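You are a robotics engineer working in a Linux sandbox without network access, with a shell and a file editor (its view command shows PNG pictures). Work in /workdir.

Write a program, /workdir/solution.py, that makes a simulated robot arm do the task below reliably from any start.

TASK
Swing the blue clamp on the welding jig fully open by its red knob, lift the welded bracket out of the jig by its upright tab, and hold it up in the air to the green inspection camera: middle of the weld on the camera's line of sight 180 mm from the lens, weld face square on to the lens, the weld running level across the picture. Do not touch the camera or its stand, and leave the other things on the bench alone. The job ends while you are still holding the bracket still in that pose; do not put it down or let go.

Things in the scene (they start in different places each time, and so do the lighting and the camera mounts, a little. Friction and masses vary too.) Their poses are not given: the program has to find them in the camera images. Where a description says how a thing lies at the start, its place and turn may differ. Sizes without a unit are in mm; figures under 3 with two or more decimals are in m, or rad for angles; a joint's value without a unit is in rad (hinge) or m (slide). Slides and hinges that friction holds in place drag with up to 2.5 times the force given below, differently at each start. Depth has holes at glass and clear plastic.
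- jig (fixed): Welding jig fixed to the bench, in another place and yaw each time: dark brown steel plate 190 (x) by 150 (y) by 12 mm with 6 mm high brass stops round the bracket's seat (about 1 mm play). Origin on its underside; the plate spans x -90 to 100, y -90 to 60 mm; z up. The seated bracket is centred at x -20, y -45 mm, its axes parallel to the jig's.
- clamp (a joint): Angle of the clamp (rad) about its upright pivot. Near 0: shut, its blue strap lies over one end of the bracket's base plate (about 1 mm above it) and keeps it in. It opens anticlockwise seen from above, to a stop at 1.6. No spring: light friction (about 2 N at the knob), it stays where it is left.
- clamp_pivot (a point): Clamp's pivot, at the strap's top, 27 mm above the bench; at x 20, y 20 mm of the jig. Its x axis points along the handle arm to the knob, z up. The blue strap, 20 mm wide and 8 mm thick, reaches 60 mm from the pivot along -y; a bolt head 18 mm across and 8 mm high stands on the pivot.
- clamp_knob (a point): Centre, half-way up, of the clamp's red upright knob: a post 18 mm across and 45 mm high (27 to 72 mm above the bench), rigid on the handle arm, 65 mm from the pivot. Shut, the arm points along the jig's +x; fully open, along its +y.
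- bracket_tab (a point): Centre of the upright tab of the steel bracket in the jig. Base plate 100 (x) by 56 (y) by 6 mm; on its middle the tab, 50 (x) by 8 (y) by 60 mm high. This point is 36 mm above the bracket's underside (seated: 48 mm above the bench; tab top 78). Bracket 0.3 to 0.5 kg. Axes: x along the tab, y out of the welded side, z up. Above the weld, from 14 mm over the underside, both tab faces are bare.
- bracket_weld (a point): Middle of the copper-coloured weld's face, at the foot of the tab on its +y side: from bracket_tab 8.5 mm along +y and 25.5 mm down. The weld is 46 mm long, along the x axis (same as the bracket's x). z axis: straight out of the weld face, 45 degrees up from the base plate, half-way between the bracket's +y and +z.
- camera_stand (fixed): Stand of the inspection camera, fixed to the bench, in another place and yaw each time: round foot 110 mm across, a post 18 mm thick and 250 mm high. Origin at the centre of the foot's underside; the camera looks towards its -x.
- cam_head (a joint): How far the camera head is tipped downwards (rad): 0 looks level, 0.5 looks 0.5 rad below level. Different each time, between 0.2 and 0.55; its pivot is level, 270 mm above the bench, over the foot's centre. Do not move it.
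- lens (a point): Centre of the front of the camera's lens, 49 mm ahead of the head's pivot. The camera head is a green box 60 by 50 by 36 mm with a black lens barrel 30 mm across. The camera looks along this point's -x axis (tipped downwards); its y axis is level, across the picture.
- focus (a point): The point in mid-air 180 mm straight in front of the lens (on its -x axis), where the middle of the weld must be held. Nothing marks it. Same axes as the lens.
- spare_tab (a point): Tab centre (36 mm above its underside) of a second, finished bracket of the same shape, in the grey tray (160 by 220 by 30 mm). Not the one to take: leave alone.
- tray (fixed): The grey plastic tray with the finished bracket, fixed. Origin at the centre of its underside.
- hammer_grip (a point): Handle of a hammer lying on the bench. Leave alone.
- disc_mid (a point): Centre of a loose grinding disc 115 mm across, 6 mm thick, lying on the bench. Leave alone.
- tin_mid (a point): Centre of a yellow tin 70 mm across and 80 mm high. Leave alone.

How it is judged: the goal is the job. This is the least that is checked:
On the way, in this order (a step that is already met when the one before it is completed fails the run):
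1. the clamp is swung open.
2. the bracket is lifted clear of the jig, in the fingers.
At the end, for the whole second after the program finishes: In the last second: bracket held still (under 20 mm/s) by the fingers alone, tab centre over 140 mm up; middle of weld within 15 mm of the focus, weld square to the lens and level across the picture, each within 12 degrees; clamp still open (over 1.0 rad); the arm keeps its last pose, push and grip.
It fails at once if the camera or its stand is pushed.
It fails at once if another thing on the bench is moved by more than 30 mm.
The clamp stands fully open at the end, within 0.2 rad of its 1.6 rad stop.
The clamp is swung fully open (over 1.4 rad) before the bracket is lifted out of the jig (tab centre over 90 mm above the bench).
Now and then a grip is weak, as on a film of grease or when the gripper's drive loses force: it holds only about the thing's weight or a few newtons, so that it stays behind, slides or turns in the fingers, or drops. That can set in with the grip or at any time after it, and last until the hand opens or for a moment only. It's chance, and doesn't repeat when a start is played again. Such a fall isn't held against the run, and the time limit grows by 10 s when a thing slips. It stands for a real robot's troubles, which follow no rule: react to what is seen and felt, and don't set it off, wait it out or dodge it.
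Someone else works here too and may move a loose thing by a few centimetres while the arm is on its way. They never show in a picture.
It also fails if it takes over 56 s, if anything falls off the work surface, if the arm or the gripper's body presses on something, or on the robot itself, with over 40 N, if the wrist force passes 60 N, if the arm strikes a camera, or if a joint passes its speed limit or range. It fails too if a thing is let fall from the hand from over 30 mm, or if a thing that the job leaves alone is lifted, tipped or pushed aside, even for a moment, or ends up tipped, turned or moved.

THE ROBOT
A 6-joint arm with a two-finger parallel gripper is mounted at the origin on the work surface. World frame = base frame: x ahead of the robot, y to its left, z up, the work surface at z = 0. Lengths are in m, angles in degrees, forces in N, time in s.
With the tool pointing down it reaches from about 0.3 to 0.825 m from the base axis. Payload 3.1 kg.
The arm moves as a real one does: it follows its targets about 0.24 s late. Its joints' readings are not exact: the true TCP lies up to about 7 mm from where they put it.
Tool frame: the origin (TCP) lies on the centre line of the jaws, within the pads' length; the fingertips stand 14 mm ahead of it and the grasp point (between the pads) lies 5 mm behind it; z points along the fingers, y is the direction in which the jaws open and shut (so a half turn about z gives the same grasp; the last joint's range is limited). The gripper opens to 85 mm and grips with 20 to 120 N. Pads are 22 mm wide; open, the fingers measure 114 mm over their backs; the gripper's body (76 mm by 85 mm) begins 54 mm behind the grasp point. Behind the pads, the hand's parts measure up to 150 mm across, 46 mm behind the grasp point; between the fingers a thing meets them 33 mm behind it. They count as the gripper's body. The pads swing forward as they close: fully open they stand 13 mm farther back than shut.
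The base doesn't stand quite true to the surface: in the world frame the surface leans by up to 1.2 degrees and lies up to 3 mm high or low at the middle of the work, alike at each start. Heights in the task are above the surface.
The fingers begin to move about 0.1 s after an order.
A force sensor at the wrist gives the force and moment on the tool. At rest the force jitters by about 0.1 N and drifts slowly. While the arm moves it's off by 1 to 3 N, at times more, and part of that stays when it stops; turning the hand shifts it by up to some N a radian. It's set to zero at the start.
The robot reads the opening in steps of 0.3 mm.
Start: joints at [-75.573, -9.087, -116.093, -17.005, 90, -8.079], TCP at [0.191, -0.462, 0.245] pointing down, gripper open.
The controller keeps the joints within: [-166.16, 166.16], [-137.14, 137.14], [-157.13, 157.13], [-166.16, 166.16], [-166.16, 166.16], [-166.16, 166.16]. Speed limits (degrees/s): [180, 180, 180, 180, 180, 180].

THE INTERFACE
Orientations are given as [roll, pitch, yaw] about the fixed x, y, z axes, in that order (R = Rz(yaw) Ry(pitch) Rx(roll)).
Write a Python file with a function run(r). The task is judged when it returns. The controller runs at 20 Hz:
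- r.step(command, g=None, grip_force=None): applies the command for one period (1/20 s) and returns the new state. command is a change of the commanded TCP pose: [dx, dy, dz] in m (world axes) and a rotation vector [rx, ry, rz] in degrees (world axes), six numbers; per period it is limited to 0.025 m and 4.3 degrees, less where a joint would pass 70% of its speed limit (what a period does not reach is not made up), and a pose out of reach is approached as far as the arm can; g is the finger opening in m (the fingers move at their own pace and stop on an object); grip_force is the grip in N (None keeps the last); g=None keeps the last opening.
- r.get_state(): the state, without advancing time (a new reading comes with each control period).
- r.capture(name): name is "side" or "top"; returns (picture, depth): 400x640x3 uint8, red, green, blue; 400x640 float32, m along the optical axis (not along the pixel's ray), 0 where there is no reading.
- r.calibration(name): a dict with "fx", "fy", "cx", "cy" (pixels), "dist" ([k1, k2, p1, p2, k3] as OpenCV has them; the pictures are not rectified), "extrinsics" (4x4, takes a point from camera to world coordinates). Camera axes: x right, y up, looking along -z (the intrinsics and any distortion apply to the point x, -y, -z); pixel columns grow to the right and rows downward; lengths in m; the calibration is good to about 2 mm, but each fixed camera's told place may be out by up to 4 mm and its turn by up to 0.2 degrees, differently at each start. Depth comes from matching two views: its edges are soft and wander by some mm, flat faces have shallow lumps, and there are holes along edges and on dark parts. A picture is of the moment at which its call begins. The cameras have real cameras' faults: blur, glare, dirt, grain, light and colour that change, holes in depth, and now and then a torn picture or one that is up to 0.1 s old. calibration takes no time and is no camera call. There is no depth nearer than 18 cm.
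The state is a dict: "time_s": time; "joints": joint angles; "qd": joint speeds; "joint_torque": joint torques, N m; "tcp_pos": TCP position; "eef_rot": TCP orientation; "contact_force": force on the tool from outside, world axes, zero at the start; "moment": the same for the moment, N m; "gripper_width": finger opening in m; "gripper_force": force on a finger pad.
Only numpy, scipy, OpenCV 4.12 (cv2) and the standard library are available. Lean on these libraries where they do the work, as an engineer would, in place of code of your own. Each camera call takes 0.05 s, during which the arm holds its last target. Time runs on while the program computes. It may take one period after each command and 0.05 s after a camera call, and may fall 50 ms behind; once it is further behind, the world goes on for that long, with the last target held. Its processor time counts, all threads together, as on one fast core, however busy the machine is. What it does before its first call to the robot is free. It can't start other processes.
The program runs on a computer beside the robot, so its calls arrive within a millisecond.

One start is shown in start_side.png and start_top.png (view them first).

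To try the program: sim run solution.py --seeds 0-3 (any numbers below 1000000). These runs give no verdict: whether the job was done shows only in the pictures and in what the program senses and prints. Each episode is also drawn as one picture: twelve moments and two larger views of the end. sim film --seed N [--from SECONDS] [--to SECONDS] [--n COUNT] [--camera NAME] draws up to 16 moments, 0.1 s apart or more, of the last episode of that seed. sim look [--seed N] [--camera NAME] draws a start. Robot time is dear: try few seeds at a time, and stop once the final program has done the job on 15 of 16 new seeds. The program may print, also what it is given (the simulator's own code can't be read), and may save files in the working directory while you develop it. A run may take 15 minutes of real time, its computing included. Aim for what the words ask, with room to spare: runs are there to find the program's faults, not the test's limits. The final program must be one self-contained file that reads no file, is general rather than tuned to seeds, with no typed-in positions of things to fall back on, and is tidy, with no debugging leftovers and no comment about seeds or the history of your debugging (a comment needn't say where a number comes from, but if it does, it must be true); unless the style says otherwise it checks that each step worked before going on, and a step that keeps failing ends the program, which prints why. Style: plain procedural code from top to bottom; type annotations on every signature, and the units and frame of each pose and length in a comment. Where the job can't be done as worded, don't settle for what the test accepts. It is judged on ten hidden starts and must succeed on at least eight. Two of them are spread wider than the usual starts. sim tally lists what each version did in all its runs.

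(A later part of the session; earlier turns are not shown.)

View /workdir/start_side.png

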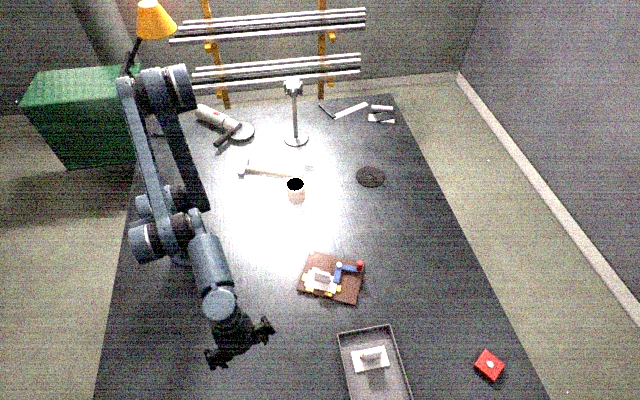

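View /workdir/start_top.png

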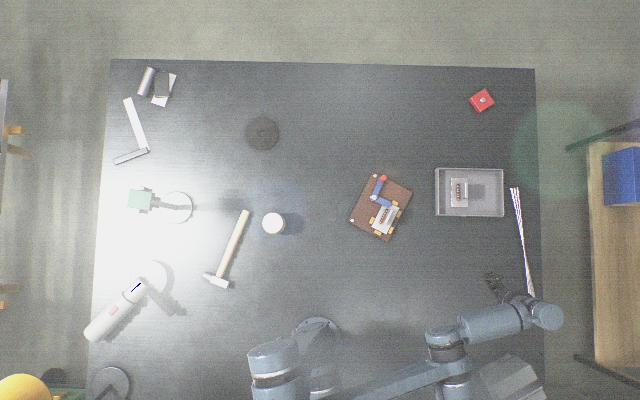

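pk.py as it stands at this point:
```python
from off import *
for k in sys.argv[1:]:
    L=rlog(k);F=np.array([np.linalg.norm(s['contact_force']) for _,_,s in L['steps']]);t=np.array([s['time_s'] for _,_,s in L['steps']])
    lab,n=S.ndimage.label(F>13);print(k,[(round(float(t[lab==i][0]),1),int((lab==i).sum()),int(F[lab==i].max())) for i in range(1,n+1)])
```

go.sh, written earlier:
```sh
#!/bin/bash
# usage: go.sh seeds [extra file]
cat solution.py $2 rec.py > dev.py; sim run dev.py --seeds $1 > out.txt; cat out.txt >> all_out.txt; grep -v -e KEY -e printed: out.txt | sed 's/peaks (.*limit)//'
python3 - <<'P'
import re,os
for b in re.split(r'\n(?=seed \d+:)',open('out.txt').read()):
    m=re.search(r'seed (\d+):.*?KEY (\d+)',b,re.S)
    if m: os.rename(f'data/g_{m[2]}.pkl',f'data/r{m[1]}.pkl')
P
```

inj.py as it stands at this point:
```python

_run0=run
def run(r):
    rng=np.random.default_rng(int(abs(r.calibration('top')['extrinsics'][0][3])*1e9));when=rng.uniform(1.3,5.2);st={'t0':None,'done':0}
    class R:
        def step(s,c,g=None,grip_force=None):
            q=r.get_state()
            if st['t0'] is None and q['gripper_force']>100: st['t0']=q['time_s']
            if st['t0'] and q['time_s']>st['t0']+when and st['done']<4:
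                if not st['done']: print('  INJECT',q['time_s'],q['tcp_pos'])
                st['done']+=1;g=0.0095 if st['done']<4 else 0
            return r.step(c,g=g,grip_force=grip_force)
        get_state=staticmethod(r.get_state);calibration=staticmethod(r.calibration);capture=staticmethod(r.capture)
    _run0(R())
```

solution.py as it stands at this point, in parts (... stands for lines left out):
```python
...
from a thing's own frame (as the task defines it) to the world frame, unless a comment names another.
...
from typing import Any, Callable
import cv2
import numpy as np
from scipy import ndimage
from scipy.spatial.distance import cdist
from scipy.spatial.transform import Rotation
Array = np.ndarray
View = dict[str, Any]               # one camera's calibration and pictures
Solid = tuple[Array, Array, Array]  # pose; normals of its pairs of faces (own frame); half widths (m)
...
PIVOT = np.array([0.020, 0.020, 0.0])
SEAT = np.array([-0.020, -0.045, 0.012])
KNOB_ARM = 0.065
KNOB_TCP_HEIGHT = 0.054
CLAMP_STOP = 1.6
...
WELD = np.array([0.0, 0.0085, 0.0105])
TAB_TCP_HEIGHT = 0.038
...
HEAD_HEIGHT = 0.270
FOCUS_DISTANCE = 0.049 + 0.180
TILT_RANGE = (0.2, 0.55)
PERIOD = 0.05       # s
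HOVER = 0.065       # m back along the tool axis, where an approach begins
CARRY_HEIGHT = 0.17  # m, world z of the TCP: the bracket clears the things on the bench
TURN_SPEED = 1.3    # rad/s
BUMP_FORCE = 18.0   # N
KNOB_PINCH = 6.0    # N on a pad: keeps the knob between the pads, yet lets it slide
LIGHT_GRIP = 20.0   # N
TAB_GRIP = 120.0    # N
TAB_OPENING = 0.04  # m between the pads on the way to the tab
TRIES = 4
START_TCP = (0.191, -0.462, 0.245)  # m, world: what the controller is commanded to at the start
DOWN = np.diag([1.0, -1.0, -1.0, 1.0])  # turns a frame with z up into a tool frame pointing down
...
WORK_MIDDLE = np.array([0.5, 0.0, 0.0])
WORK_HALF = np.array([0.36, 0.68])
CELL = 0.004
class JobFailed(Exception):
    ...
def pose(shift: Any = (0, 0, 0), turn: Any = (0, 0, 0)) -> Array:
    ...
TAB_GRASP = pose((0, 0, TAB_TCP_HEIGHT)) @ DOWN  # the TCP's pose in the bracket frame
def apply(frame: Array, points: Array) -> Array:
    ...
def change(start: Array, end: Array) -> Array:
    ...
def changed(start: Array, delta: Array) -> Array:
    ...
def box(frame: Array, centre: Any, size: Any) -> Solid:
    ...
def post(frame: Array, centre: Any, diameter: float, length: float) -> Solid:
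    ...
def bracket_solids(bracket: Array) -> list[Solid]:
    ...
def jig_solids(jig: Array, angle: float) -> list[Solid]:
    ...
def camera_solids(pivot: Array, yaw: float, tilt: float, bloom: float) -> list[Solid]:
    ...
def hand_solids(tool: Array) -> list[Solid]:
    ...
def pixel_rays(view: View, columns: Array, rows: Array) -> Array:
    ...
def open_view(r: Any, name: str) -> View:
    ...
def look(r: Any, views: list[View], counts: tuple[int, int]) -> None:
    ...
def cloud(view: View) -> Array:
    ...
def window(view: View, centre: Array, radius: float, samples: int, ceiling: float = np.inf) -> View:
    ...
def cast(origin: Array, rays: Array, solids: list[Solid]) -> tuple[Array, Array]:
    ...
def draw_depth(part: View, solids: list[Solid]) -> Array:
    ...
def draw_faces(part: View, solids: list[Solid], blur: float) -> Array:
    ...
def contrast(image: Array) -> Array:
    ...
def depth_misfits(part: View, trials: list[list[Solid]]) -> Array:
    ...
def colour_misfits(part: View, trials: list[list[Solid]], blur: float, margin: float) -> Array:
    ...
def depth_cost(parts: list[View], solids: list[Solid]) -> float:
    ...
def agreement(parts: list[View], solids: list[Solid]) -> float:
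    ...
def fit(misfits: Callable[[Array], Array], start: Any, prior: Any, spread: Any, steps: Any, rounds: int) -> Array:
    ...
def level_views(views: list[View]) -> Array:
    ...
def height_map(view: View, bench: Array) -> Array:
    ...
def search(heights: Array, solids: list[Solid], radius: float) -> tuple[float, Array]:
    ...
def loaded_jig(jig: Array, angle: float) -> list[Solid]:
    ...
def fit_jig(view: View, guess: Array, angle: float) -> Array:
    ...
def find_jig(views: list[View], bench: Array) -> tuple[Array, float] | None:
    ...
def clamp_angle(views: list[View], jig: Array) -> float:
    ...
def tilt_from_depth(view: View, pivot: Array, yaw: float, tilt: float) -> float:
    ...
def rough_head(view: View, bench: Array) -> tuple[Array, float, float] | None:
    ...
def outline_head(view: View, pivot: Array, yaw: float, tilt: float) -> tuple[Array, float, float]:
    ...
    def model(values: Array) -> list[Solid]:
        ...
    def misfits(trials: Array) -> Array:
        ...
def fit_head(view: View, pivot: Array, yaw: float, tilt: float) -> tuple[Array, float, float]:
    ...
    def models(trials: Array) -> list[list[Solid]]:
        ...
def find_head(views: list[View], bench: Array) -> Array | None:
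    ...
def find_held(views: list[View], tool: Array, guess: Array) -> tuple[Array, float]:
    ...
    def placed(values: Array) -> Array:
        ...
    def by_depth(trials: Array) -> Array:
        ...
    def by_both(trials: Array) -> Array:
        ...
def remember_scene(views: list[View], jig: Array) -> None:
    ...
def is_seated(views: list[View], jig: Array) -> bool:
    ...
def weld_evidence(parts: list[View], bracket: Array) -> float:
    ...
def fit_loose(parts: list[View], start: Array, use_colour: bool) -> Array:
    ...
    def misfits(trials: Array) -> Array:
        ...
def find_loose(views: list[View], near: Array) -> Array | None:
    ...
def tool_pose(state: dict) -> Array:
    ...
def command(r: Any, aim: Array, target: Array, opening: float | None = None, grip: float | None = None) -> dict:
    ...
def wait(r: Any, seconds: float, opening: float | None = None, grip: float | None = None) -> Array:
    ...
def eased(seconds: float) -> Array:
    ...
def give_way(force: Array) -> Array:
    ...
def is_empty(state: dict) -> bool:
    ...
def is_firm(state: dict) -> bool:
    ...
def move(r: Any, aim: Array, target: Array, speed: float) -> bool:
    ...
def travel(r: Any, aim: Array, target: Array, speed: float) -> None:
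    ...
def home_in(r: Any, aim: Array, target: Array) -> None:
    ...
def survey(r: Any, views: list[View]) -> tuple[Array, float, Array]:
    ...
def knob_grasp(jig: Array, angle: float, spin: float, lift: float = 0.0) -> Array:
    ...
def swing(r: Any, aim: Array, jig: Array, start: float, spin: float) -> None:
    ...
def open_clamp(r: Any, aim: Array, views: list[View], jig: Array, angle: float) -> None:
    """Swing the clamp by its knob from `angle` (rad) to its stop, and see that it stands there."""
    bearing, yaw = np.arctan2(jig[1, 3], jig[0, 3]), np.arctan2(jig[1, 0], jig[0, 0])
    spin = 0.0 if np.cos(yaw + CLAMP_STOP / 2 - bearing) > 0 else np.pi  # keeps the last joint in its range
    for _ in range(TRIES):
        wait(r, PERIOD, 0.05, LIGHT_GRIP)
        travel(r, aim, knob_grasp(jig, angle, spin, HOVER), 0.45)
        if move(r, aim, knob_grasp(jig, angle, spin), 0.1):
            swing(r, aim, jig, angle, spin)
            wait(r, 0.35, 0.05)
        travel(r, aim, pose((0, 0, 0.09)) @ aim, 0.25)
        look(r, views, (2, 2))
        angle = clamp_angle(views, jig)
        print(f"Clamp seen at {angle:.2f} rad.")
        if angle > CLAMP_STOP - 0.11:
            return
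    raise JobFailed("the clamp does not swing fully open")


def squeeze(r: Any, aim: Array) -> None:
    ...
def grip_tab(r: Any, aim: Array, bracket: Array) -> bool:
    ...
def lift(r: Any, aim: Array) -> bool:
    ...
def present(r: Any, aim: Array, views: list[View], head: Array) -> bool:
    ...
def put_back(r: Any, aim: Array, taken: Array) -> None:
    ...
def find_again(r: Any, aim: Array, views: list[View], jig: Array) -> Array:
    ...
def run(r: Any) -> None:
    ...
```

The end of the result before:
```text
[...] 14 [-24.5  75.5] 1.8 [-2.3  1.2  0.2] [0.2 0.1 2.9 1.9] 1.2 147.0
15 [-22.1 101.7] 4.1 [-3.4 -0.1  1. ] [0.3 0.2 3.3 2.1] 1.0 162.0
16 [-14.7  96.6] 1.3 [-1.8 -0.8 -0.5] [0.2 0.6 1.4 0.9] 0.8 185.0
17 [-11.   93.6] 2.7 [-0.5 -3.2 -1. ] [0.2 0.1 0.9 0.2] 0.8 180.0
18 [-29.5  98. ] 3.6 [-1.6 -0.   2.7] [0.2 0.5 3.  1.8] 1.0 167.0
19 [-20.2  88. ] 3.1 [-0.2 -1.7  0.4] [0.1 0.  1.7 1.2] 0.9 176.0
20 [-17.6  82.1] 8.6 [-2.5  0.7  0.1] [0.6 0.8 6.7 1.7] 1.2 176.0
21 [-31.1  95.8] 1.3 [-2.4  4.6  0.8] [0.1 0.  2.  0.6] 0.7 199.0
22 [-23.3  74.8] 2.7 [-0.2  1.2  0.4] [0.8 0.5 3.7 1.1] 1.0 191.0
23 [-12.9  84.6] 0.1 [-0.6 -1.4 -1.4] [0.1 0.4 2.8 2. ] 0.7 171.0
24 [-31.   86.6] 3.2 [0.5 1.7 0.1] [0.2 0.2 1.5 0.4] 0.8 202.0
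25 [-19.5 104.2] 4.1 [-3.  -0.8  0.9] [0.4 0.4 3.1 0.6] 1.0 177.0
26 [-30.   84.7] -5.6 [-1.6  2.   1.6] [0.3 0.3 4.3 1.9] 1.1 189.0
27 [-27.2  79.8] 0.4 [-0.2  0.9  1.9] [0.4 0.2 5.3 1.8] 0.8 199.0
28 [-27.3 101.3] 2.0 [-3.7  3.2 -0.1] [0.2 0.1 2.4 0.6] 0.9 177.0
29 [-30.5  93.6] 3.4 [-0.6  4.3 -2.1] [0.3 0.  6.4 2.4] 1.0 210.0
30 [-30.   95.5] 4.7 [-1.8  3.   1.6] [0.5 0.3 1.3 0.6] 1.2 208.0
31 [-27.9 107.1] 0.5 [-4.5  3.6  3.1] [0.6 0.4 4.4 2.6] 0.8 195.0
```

```bash
cd /workdir; sed -e "s/g=0.0095 if st\['done'\]<4 else 0/grip_force=20/" -e 's/uniform(1.3,5.2)/uniform(0.5,4.5)/' inj.py > inj2.py; sed -i 's/wait(r, 0.35, 0.05)/wait(r, 0.3, 0.04)/' solution.py; ./go.sh 37-38 "dbg.py inj2.py" | grep -v drawn; python3 pk.py 37 38; awk 'length>120{print FILENAME": "FNR}' solution.py; cat solution.py | sed -n '1,60p;300,345p;545,900p'
```

```text
seed 37: ran (25.43 s, 1.83 s of it while the program computed)
  : {'wrist_N': 15.8, 'joint_speed': 0.35}
    Clamp seen at 1.57 rad.
      INJECT 21.075 [0.49  0.004 0.209]
      inhand [-3.6 -4.  -2.4  1.4] 0.92
    Weld seen 5.7 mm and 0.1 degrees from the inspection pose.
      inhand [-3.9 -4.  -2.3 12.7] 0.93
    Weld seen 0.6 mm and 0.6 degrees from the inspection pose.
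    The weld is held before the lens.
seed 38: ran (25.63 s, 2.08 s of it while the program computed)
  : {'wrist_N': 20.75, 'joint_speed': 0.67}
    Clamp seen at 1.62 rad.
      INJECT 20.45 [ 0.434 -0.113  0.179]
      inhand [ 1.4  1.6  1.9 27.7] 0.93
    Weld seen 3.5 mm and 1.6 degrees from the inspection pose.
      inhand [ 2.3  1.9  1.  45.6] 0.95
    Weld seen 1.1 mm and 1.0 degrees from the inspection pose.
    The weld is held before the lens.
2 run
37 [(8.5, 9, 16), (11.8, 3, 21)]
38 [(11.6, 3, 23)]
solution.py: 173
solution.py: 339
solution.py: 420
solution.py: 593
solution.py: 641
"""Open the jig's clamp, lift the welded bracket out and hold its weld up to the inspection camera.

Units: m, rad, N and s, unless a comment says otherwise. A pose is a 4x4 matrix that takes points
from a thing's own frame (as the task defines it) to the world frame, unless a comment names another.
Things are located by drawing a model of them and fitting the drawing to the depth and colour pictures.
"""
from typing import Any, Callable

import cv2
import numpy as np
from scipy import ndimage
from scipy.spatial.distance import cdist
from scipy.spatial.transform import Rotation

Array = np.ndarray
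View = dict[str, Any]               # one camera's calibration and pictures
Solid = tuple[Array, Array, Array]  # pose; normals of its pairs of faces (own frame); half widths (m)

# Jig frame, m (angle in rad).
PIVOT = np.array([0.020, 0.020, 0.0])
SEAT = np.array([-0.020, -0.045, 0.012])
KNOB_ARM = 0.065
KNOB_TCP_HEIGHT = 0.054
CLAMP_STOP = 1.6
# Bracket frame (the tab's axes, origin at the middle of the underside), m.
WELD = np.array([0.0, 0.0085, 0.0105])
TAB_TCP_HEIGHT = 0.038
# Inspection camera: m above the bench, m ahead of the head's pivot, rad below level.
HEAD_HEIGHT = 0.270
FOCUS_DISTANCE = 0.049 + 0.180
TILT_RANGE = (0.2, 0.55)

PERIOD = 0.05       # s
HOVER = 0.065       # m back along the tool axis, where an approach begins
CARRY_HEIGHT = 0.17  # m, world z of the TCP: the bracket clears the things on the bench
TURN_SPEED = 1.3    # rad/s
BUMP_FORCE = 18.0   # N
KNOB_PINCH = 6.0    # N on a pad: keeps the knob between the pads, yet lets it slide
LIGHT_GRIP = 20.0   # N
TAB_GRIP = 120.0    # N
TAB_OPENING = 0.04  # m between the pads on the way to the tab
TRIES = 4
START_TCP = (0.191, -0.462, 0.245)  # m, world: what the controller is commanded to at the start
DOWN = np.diag([1.0, -1.0, -1.0, 1.0])  # turns a frame with z up into a tool frame pointing down

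# The area searched: its middle (m, world), half its extent in x and y (m), and its grid (m).
WORK_MIDDLE = np.array([0.5, 0.0, 0.0])
WORK_HALF = np.array([0.36, 0.68])
CELL = 0.004


class JobFailed(Exception):
    """A step keeps failing; the message says why."""


# ---------------------------------------------------------------- geometry

def pose(shift: Any = (0, 0, 0), turn: Any = (0, 0, 0)) -> Array:
    """Pose from a position (m) and a rotation vector (rad), both in the parent frame."""
    result = np.eye(4)

# ---------------------------------------------------------------- finding things

def level_views(views: list[View]) -> Array:
    """Pose of the bench top; each camera's pose is corrected so that it sees the bench there.

    The bare bench's depth (m) becomes each view's "backdrop".
    """
    planes = []
    for view in views:
        points = cloud(view)[::3, ::3].reshape(-1, 3) - WORK_MIDDLE
        points = points[np.all(abs(points) < (*WORK_HALF, 0.03), axis=1)]
        terms, plane = np.c_[points[:, :2], np.ones(len(points))], np.zeros(3)
        for band in (0.03, 0.01, 0.006, 0.004, 0.004):  # m
            flat = abs(points[:, 2] - terms @ plane) < band
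            plane = np.linalg.lstsq(terms[flat], points[flat, 2], rcond=None)[0]
        planes.append(plane)
    slope_x, slope_y, _ = np.mean(planes, axis=0)
    bench = pose(WORK_MIDDLE, (slope_y, -slope_x, 0))
    for view, (slope_x, slope_y, height) in zip(views, planes):
        seen = pose(WORK_MIDDLE + (0, 0, height), (slope_y, -slope_x, 0))
        view["pose"] = bench @ np.linalg.inv(seen) @ view["pose"]
        above = np.linalg.inv(bench) @ view["pose"]
        view["backdrop"] = above[2, 3] / np.maximum(-view["rays"] @ above[2, :3], 0.1)
    return bench


def height_map(view: View, bench: Array) -> Array:
    """Heights (m above the bench) of the low things, in cells of CELL m over the work area (bench frame)."""
    points = apply(np.linalg.inv(bench), cloud(view).reshape(-1, 3))
    points = points[np.all(abs(points - (0, 0, 0.06)) < (*WORK_HALF, 0.075), axis=1)]
    heights = np.full(np.ceil(2 * WORK_HALF / CELL).astype(int), -1.0)
    np.maximum.at(heights, tuple(((points[:, :2] + WORK_HALF) / CELL).astype(int).T), points[:, 2])
    unseen = heights == -1
    lowest_near = ndimage.minimum_filter(np.where(unseen, 1, heights), 3)
    return np.where(unseen, np.where(lowest_near < 1, lowest_near, 0), heights).astype(np.float32)


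def search(heights: Array, solids: list[Solid], radius: float) -> tuple[float, Array]:
    """Best correlation of the solids (within `radius` m of their origin) with a height map, and its bench-frame pose."""
    half = round(radius / CELL)
    x, y = np.mgrid[-half:half + 1, -half:half + 1] * CELL
    eye = 3.0  # m above the solids
    rays = np.array([x.ravel() / eye, y.ravel() / eye, -np.ones(x.size)], np.float32)
    soft = cv2.copyMakeBorder(cv2.GaussianBlur(heights, (0, 0), 1.0), half, half, half, half, cv2.BORDER_CONSTANT)
    best = (-1.0, np.eye(4))


def fit_loose(parts: list[View], start: Array, use_colour: bool) -> Array:
    """A bracket's pose, refined from `start` by the depth of both windows and, if asked, the colours of the first."""

    def misfits(trials: Array) -> Array:
        models = [bracket_solids(changed(start, values)) for values in trials]
        errors = [depth_misfits(part, models) for part in parts]
        return np.hstack(errors + ([2 * colour_misfits(parts[0], models, 0.6, 2.5)] if use_colour else []))

    zero = np.zeros(6)  # shift (m) and turn (rad), world axes
    return changed(start, fit(misfits, zero, zero, [0.03] * 3 + [0.5] * 3, [0.002] * 3 + [0.05] * 3, 10))


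def find_loose(views: list[View], near: Array) -> Array | None:
    """Pose of the bracket where it has come to rest, below or beside `near` (m, world)."""
    area = window(views[0], near * (1, 1, 0), 0.2, 1, CARRY_HEIGHT)
    points = cloud(area)
    fresh = (area["backdrop"] - area["depth"] > 0.018) & ~area["hidden"]
    labels, _ = ndimage.label(fresh & (np.linalg.norm(points[..., :2] - near[:2], axis=-1) < 0.15))
    sizes = np.bincount(labels.ravel())[1:]
    # Ways of lying: turn (rad), and the middle (m, bracket frame) of what then stands out above the bench.
    lies = (((0, 0, 0), (0, 0, 0.048)), ((1.95, 0, 0), (0, 0.015, 0.01)), ((0, 1.95, 0), (-0.03, 0, 0.025)))
    found = []
    for index in [i for i in np.argsort(-sizes)[:3] if sizes[i] > 20]:
        middle = points[labels == index + 1].mean(0)
        parts = [window(view, middle - (0, 0, 0.015), 0.085, 2, CARRY_HEIGHT) for view in views]
        starts = [pose(middle, (0, 0, yaw)) @ pose(turn=turn) @ pose(-np.array(centre))
                  for turn, centre in lies for yaw in np.arange(0, 2 * np.pi if any(turn) else np.pi, np.pi / 8)]
        for start in sorted(starts, key=lambda option: depth_cost(parts, bracket_solids(option)))[:4]:
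            bracket = fit_loose(parts, start, False)
            if agreement(parts, bracket_solids(bracket)) > 0.6:
                found.append((depth_cost(parts, bracket_solids(bracket)) / depth_cost(parts, []), bracket, parts))
    if not found:
        return None
    _, bracket, parts = min(found, key=lambda item: item[0])
    bracket = max(bracket, bracket @ pose(turn=(0, 0, np.pi)), key=lambda option: weld_evidence(parts, option))
    return fit_loose(parts, bracket, True)


# ---------------------------------------------------------------- moving

def tool_pose(state: dict) -> Array:
    """The TCP's pose as the joints report it."""
    return pose(state["tcp_pos"], Rotation.from_euler("xyz", state["eef_rot"], degrees=True).as_rotvec())


def command(r: Any, aim: Array, target: Array, opening: float | None = None, grip: float | None = None) -> dict:
    """Spend one period shifting the commanded TCP pose `aim` (updated in place) to `target`; opening in m, grip in N."""
    delta = change(aim, target)
    aim[:] = target
    return r.step(np.r_[delta[:3], np.degrees(delta[3:])], g=opening, grip_force=grip)


def wait(r: Any, seconds: float, opening: float | None = None, grip: float | None = None) -> Array:
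    """Hold still, ordering a finger opening (m) and grip (N) if given; returns the final wrist force (N, world)."""
    states = [r.step(np.zeros(6), g=opening, grip_force=grip) for _ in range(round(seconds / PERIOD))]
    return np.mean([state["contact_force"] for state in states[-3:]], axis=0)


def eased(seconds: float) -> Array:
    """Fractions of a smooth move, one a period, whose peak speed would cover it in `seconds`."""
    return (1 - np.cos(np.linspace(0, np.pi, int(max(seconds, 0.15) * np.pi / 2 / PERIOD) + 2)[1:])) / 2


def give_way(force: Array) -> Array:
    """One period's shift (m) that yields to a force (N), in the same axes."""
    return np.clip(0.0001 * (force - np.clip(force, -3, 3)), -0.0004, 0.0004)


def is_empty(state: dict) -> bool:
    """Whether the fingers have shut on nothing."""
    return state["gripper_width"] < 0.003


def is_firm(state: dict) -> bool:
    """Whether the pads press on the tab with about the force ordered."""
    return not is_empty(state) and state["gripper_width"] < 0.011 and state["gripper_force"] > 0.7 * TAB_GRIP


def move(r: Any, aim: Array, target: Array, speed: float) -> bool:
    """Move the TCP straight to `target` at up to `speed` m/s.

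    Returns False if it stops early: because the fingers lost their load, or, backing off, because it met something.
    """
    start, delta = aim.copy(), change(aim, target)
    state = r.get_state()
    rest, trail = state["contact_force"], [tool_pose(state)] * 3
    fractions = eased(max(np.linalg.norm(delta[:3]) / speed, np.linalg.norm(delta[3:]) / TURN_SPEED))
    for fraction in np.r_[fractions, np.ones(6)]:
        state = command(r, aim, changed(start, delta * fraction))
        if is_empty(state):
            return False
        if min(np.linalg.norm(state["contact_force"] - rest), np.linalg.norm(state["contact_force"])) > BUMP_FORCE:
            for _ in range(10):
                back = change(aim, trail[-3])
                command(r, aim, changed(aim, back / max(1, np.linalg.norm(back[:3]) / 0.02, np.linalg.norm(back[3:]) / 0.06)))
            return False
        trail.append(tool_pose(state))
    if np.linalg.norm(state["tcp_pos"] - target[:3, 3]) > 0.025:
        raise JobFailed("the arm cannot reach its target")
    return True


def travel(r: Any, aim: Array, target: Array, speed: float) -> None:
    """Move the empty hand through free space at up to `speed` m/s."""
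    if not move(r, aim, target, speed):
        raise JobFailed("the hand met something on its way")


def home_in(r: Any, aim: Array, target: Array) -> None:
    """Take up the play in the joints, until they report the TCP at the position of `target`."""
    for _ in range(25):
        error = target[:3, 3] - r.get_state()["tcp_pos"]
        if np.linalg.norm(error) < 0.0012:
            break
        command(r, aim, pose(np.clip(0.1 * error, -0.0006, 0.0006)) @ aim)
    wait(r, 0.2)


# ---------------------------------------------------------------- the job

def survey(r: Any, views: list[View]) -> tuple[Array, float, Array]:
    """The jig's pose, the clamp's angle (rad) and the pose of the inspection camera's head."""
    for _ in range(TRIES):
        look(r, views, (24, 14))
        bench = level_views(views)
        jig = find_jig(views, bench)
        head = find_head(views, bench)
        if jig is not None and head is not None:
            return *jig, head
    raise JobFailed(f"the {'jig' if jig is None else 'inspection camera'} was not found in the pictures")


def knob_grasp(jig: Array, angle: float, spin: float, lift: float = 0.0) -> Array:
    """TCP pose at the knob, `lift` m higher, jaws along its path; the clamp's `angle` and the hand's `spin` in rad."""
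    return jig @ pose(PIVOT, (0, 0, angle)) @ pose((KNOB_ARM, 0, KNOB_TCP_HEIGHT + lift), (0, 0, spin)) @ DOWN


def swing(r: Any, aim: Array, jig: Array, start: float, spin: float) -> None:
    """Pinch the knob and lead it from `start` (rad) along its arc, the last part slowly, until the stop is felt."""
    rest = wait(r, 0.1)
    wait(r, 0.2, 0.023)
    slow_from = max(start, CLAMP_STOP - 0.13)
    quick = start + (slow_from - start) * eased((slow_from - start) / 0.9)
    opening, offset, drags = 0.0185, np.zeros(3), []  # m; m yielded across the arc, tool frame; N against the swing
    for angle in np.r_[[start] * 4, quick, np.arange(slow_from, CLAMP_STOP + 0.2, 0.006)]:
        state = command(r, aim, knob_grasp(jig, angle, spin) @ pose(offset), opening)
        opening = np.clip(opening + 0.00001 * (state["gripper_force"] - KNOB_PINCH), 0.016, 0.019)
        force = (state["contact_force"] - rest) @ tool_pose(state)[:3, :3]  # N, tool frame
        offset += give_way(force) * (1, 0, 1)
        drags.append(force[1] * np.cos(spin))
        if drags[-1] > (max(np.median(drags[-20:]) + 4, 8) if angle > slow_from else BUMP_FORCE):
            command(r, aim, knob_grasp(jig, angle - 0.025, spin) @ pose(offset), 0.03)
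            return


def open_clamp(r: Any, aim: Array, views: list[View], jig: Array, angle: float) -> None:
    """Swing the clamp by its knob from `angle` (rad) to its stop, and see that it stands there."""
    bearing, yaw = np.arctan2(jig[1, 3], jig[0, 3]), np.arctan2(jig[1, 0], jig[0, 0])
    spin = 0.0 if np.cos(yaw + CLAMP_STOP / 2 - bearing) > 0 else np.pi  # keeps the last joint in its range
    for _ in range(TRIES):
        wait(r, PERIOD, 0.05, LIGHT_GRIP)
        travel(r, aim, knob_grasp(jig, angle, spin, HOVER), 0.45)
        if move(r, aim, knob_grasp(jig, angle, spin), 0.1):
            swing(r, aim, jig, angle, spin)
            wait(r, 0.3, 0.04)
        travel(r, aim, pose((0, 0, 0.09)) @ aim, 0.25)
        look(r, views, (2, 2))
        angle = clamp_angle(views, jig)
        print(f"Clamp seen at {angle:.2f} rad.")
        if angle > CLAMP_STOP - 0.11:
            return
    raise JobFailed("the clamp does not swing fully open")


def squeeze(r: Any, aim: Array) -> None:
    """Close on the tab and build up the grip, letting the tab shift and turn the hand into line with it."""
    rest, rest_moment = wait(r, 0.15), r.get_state()["moment"]
    orders = [(opening, LIGHT_GRIP) for opening in np.linspace(0.02, 0, 14)]  # m, N
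    orders += [(0, grip) for grip in (35, 50, 70, 95, TAB_GRIP, TAB_GRIP, TAB_GRIP)]
    for _ in range(60):
        state = r.get_state()
        force, twist = state["contact_force"] - rest, (state["moment"] - rest_moment) @ aim[:3, 2]  # N, N m
        turn = np.clip(0.04 * (twist - np.clip(twist, -0.1, 0.1)), -0.008, 0.008)  # rad
        command(r, aim, pose(give_way(force)) @ aim @ pose(turn=(0, 0, turn)), *orders[0])
        if np.linalg.norm(force) < 8 and abs(twist) < 0.25:
            orders.pop(0)
        if not orders:
            return
    wait(r, 0.3, 0, TAB_GRIP)


def grip_tab(r: Any, aim: Array, bracket: Array) -> bool:
    """Grip the tab of the bracket at this pose, anew if the grip feels weak; True if it is firm."""
    wait(r, PERIOD, TAB_OPENING, LIGHT_GRIP)
    travel(r, aim, bracket @ pose((0, 0, HOVER)) @ TAB_GRASP, 0.4)
    if not move(r, aim, bracket @ TAB_GRASP, 0.1):
        return False
    for _ in range(TRIES):
        squeeze(r, aim)
        state = r.get_state()
        if is_firm(state) or is_empty(state):
            return is_firm(state)
        print(f"The grip feels wrong: {state['gripper_force']:.0f} N at {1000 * state['gripper_width']:.0f} mm.")
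        wait(r, 0.3, TAB_OPENING, LIGHT_GRIP)
    return False


def lift(r: Any, aim: Array) -> bool:
    """Raise the gripped bracket, slowly past the jig's stops; True if it came along in a firm grip."""
    for rise, speed in ((0.015, 0.06), (max(CARRY_HEIGHT - aim[2, 3] - 0.015, 0.02), 0.25)):  # m, m/s
        if not (move(r, aim, pose((0, 0, rise)) @ aim, speed) and is_firm(r.get_state())):
            return False
    return True


def present(r: Any, aim: Array, views: list[View], head: Array) -> bool:
    """Carry the weld to the focus and correct it by sight; True once it is seen there in a firm grip."""
    goal = head @ pose((-FOCUS_DISTANCE, 0, 0), (0, 0, -np.pi / 2)) @ pose(turn=(-np.pi / 4, 0, 0)) @ pose(-WELD)
    grasp = TAB_GRASP  # the reported TCP in the frame of the bracket as seen
    for attempt in range(TRIES + 1):
        if not move(r, aim, goal @ grasp, 0.06 if attempt else 0.35):
            return False
        home_in(r, aim, goal @ grasp)
        look(r, views, (4, 3))
        if not is_firm(r.get_state()):
            return False
        tool = tool_pose(r.get_state())
        held, match = find_held(views, tool, tool @ np.linalg.inv(grasp))
        if match < 0.6:
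            continue
        distance = np.linalg.norm(apply(held, WELD) - apply(goal, WELD))
        turn = np.linalg.norm(change(held, goal)[3:])
        print(f"Weld seen {1000 * distance:.1f} mm and {np.degrees(turn):.1f} degrees from the inspection pose.")
        if distance < 0.003 + 0.001 * attempt and turn < np.radians(4):
            wait(r, PERIOD)
            return is_firm(r.get_state())
        grasp = np.linalg.inv(held) @ tool
    raise JobFailed("the bracket cannot be seen to settle in the inspection pose")


def put_back(r: Any, aim: Array, taken: Array) -> None:
    """Lower a badly held bracket towards the TCP pose `taken` at which it was gripped, until it touches down."""
    over = pose((0, 0, max(aim[2, 3] - taken[2, 3], 0))) @ taken
    low = pose((0, 0, min(over[2, 3] - taken[2, 3], 0.04))) @ taken
    for target, speed in ((over, 0.25), (low, 0.15)):
        if np.linalg.norm(target[:3, 3] - aim[:3, 3]) > 0.005 and not move(r, aim, target, speed):
            return
    rest = r.get_state()["contact_force"]
    while aim[2, 3] > taken[2, 3]:
        state = command(r, aim, pose((0, 0, -0.0012)) @ aim)
        if is_empty(state) or state["contact_force"][2] - rest[2] > 7:
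            command(r, aim, pose((0, 0, 0.005)) @ aim)
            break
    wait(r, 0.25)


def find_again(r: Any, aim: Array, views: list[View], jig: Array) -> Array:
    """Open the hand, take the arm out of the cameras' way and return the pose of the bracket below."""
    near = r.get_state()["tcp_pos"]
    wait(r, 0.3, TAB_OPENING, LIGHT_GRIP)
    if aim[2, 3] < CARRY_HEIGHT - 0.03:
        travel(r, aim, aim @ pose((0, 0, -HOVER)), 0.25)
    bearing = np.arctan2(near[1], near[0]) - 0.4
    travel(r, aim, pose(turn=(0, 0, bearing)) @ pose((np.hypot(*near[:2]), 0, 0.25)) @ DOWN, 0.45)
    for _ in range(TRIES):
        look(r, views, (5, 4))
        bracket = find_loose(views, near)
        if bracket is None:
            continue
        off_seat = change(bracket, jig @ pose(SEAT))
        if np.linalg.norm(off_seat[:3]) < 0.006 and np.linalg.norm(off_seat[3:]) < 0.15:
            return jig @ pose(SEAT)
        if bracket[2, 2] < np.cos(np.radians(45)):
            raise JobFailed("the bracket has fallen over, and its tab cannot be gripped")
        if bracket[:2, 0] @ bracket[:2, 3] < -0.87 * np.linalg.norm(bracket[:2, 3]):
            raise JobFailed("the bracket has turned round farther than the wrist can follow")
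        return bracket
    raise JobFailed("the bracket cannot be found again")


def run(r: Any) -> None:
    """Do the job, or print why it could not be done."""
    views = [open_view(r, "top"), open_view(r, "side")]
    aim = pose(START_TCP, (0, 0, np.radians(r.get_state()["eef_rot"][2]))) @ DOWN  # commanded TCP pose
    try:
        jig, angle, head = survey(r, views)
        scene = [dict(view) for view in views]
        remember_scene(scene, jig)
        open_clamp(r, aim, views, jig, angle)
        bracket = jig @ pose(SEAT) if is_seated(views, jig) else find_again(r, aim, scene, jig)
        for _ in range(TRIES):
            if grip_tab(r, aim, bracket):
                taken = aim.copy()
                if lift(r, aim) and present(r, aim, scene, head):
                    print("The weld is held before the lens.")
                    return
                if not is_empty(r.get_state()):
                    put_back(r, aim, taken)
            print("The grip on the bracket did not hold; taking it anew.")
            bracket = find_again(r, aim, scene, jig)
        raise JobFailed("the bracket cannot be held firmly")
    except JobFailed as reason:
        print(f"Stopped: {reason}.")
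```

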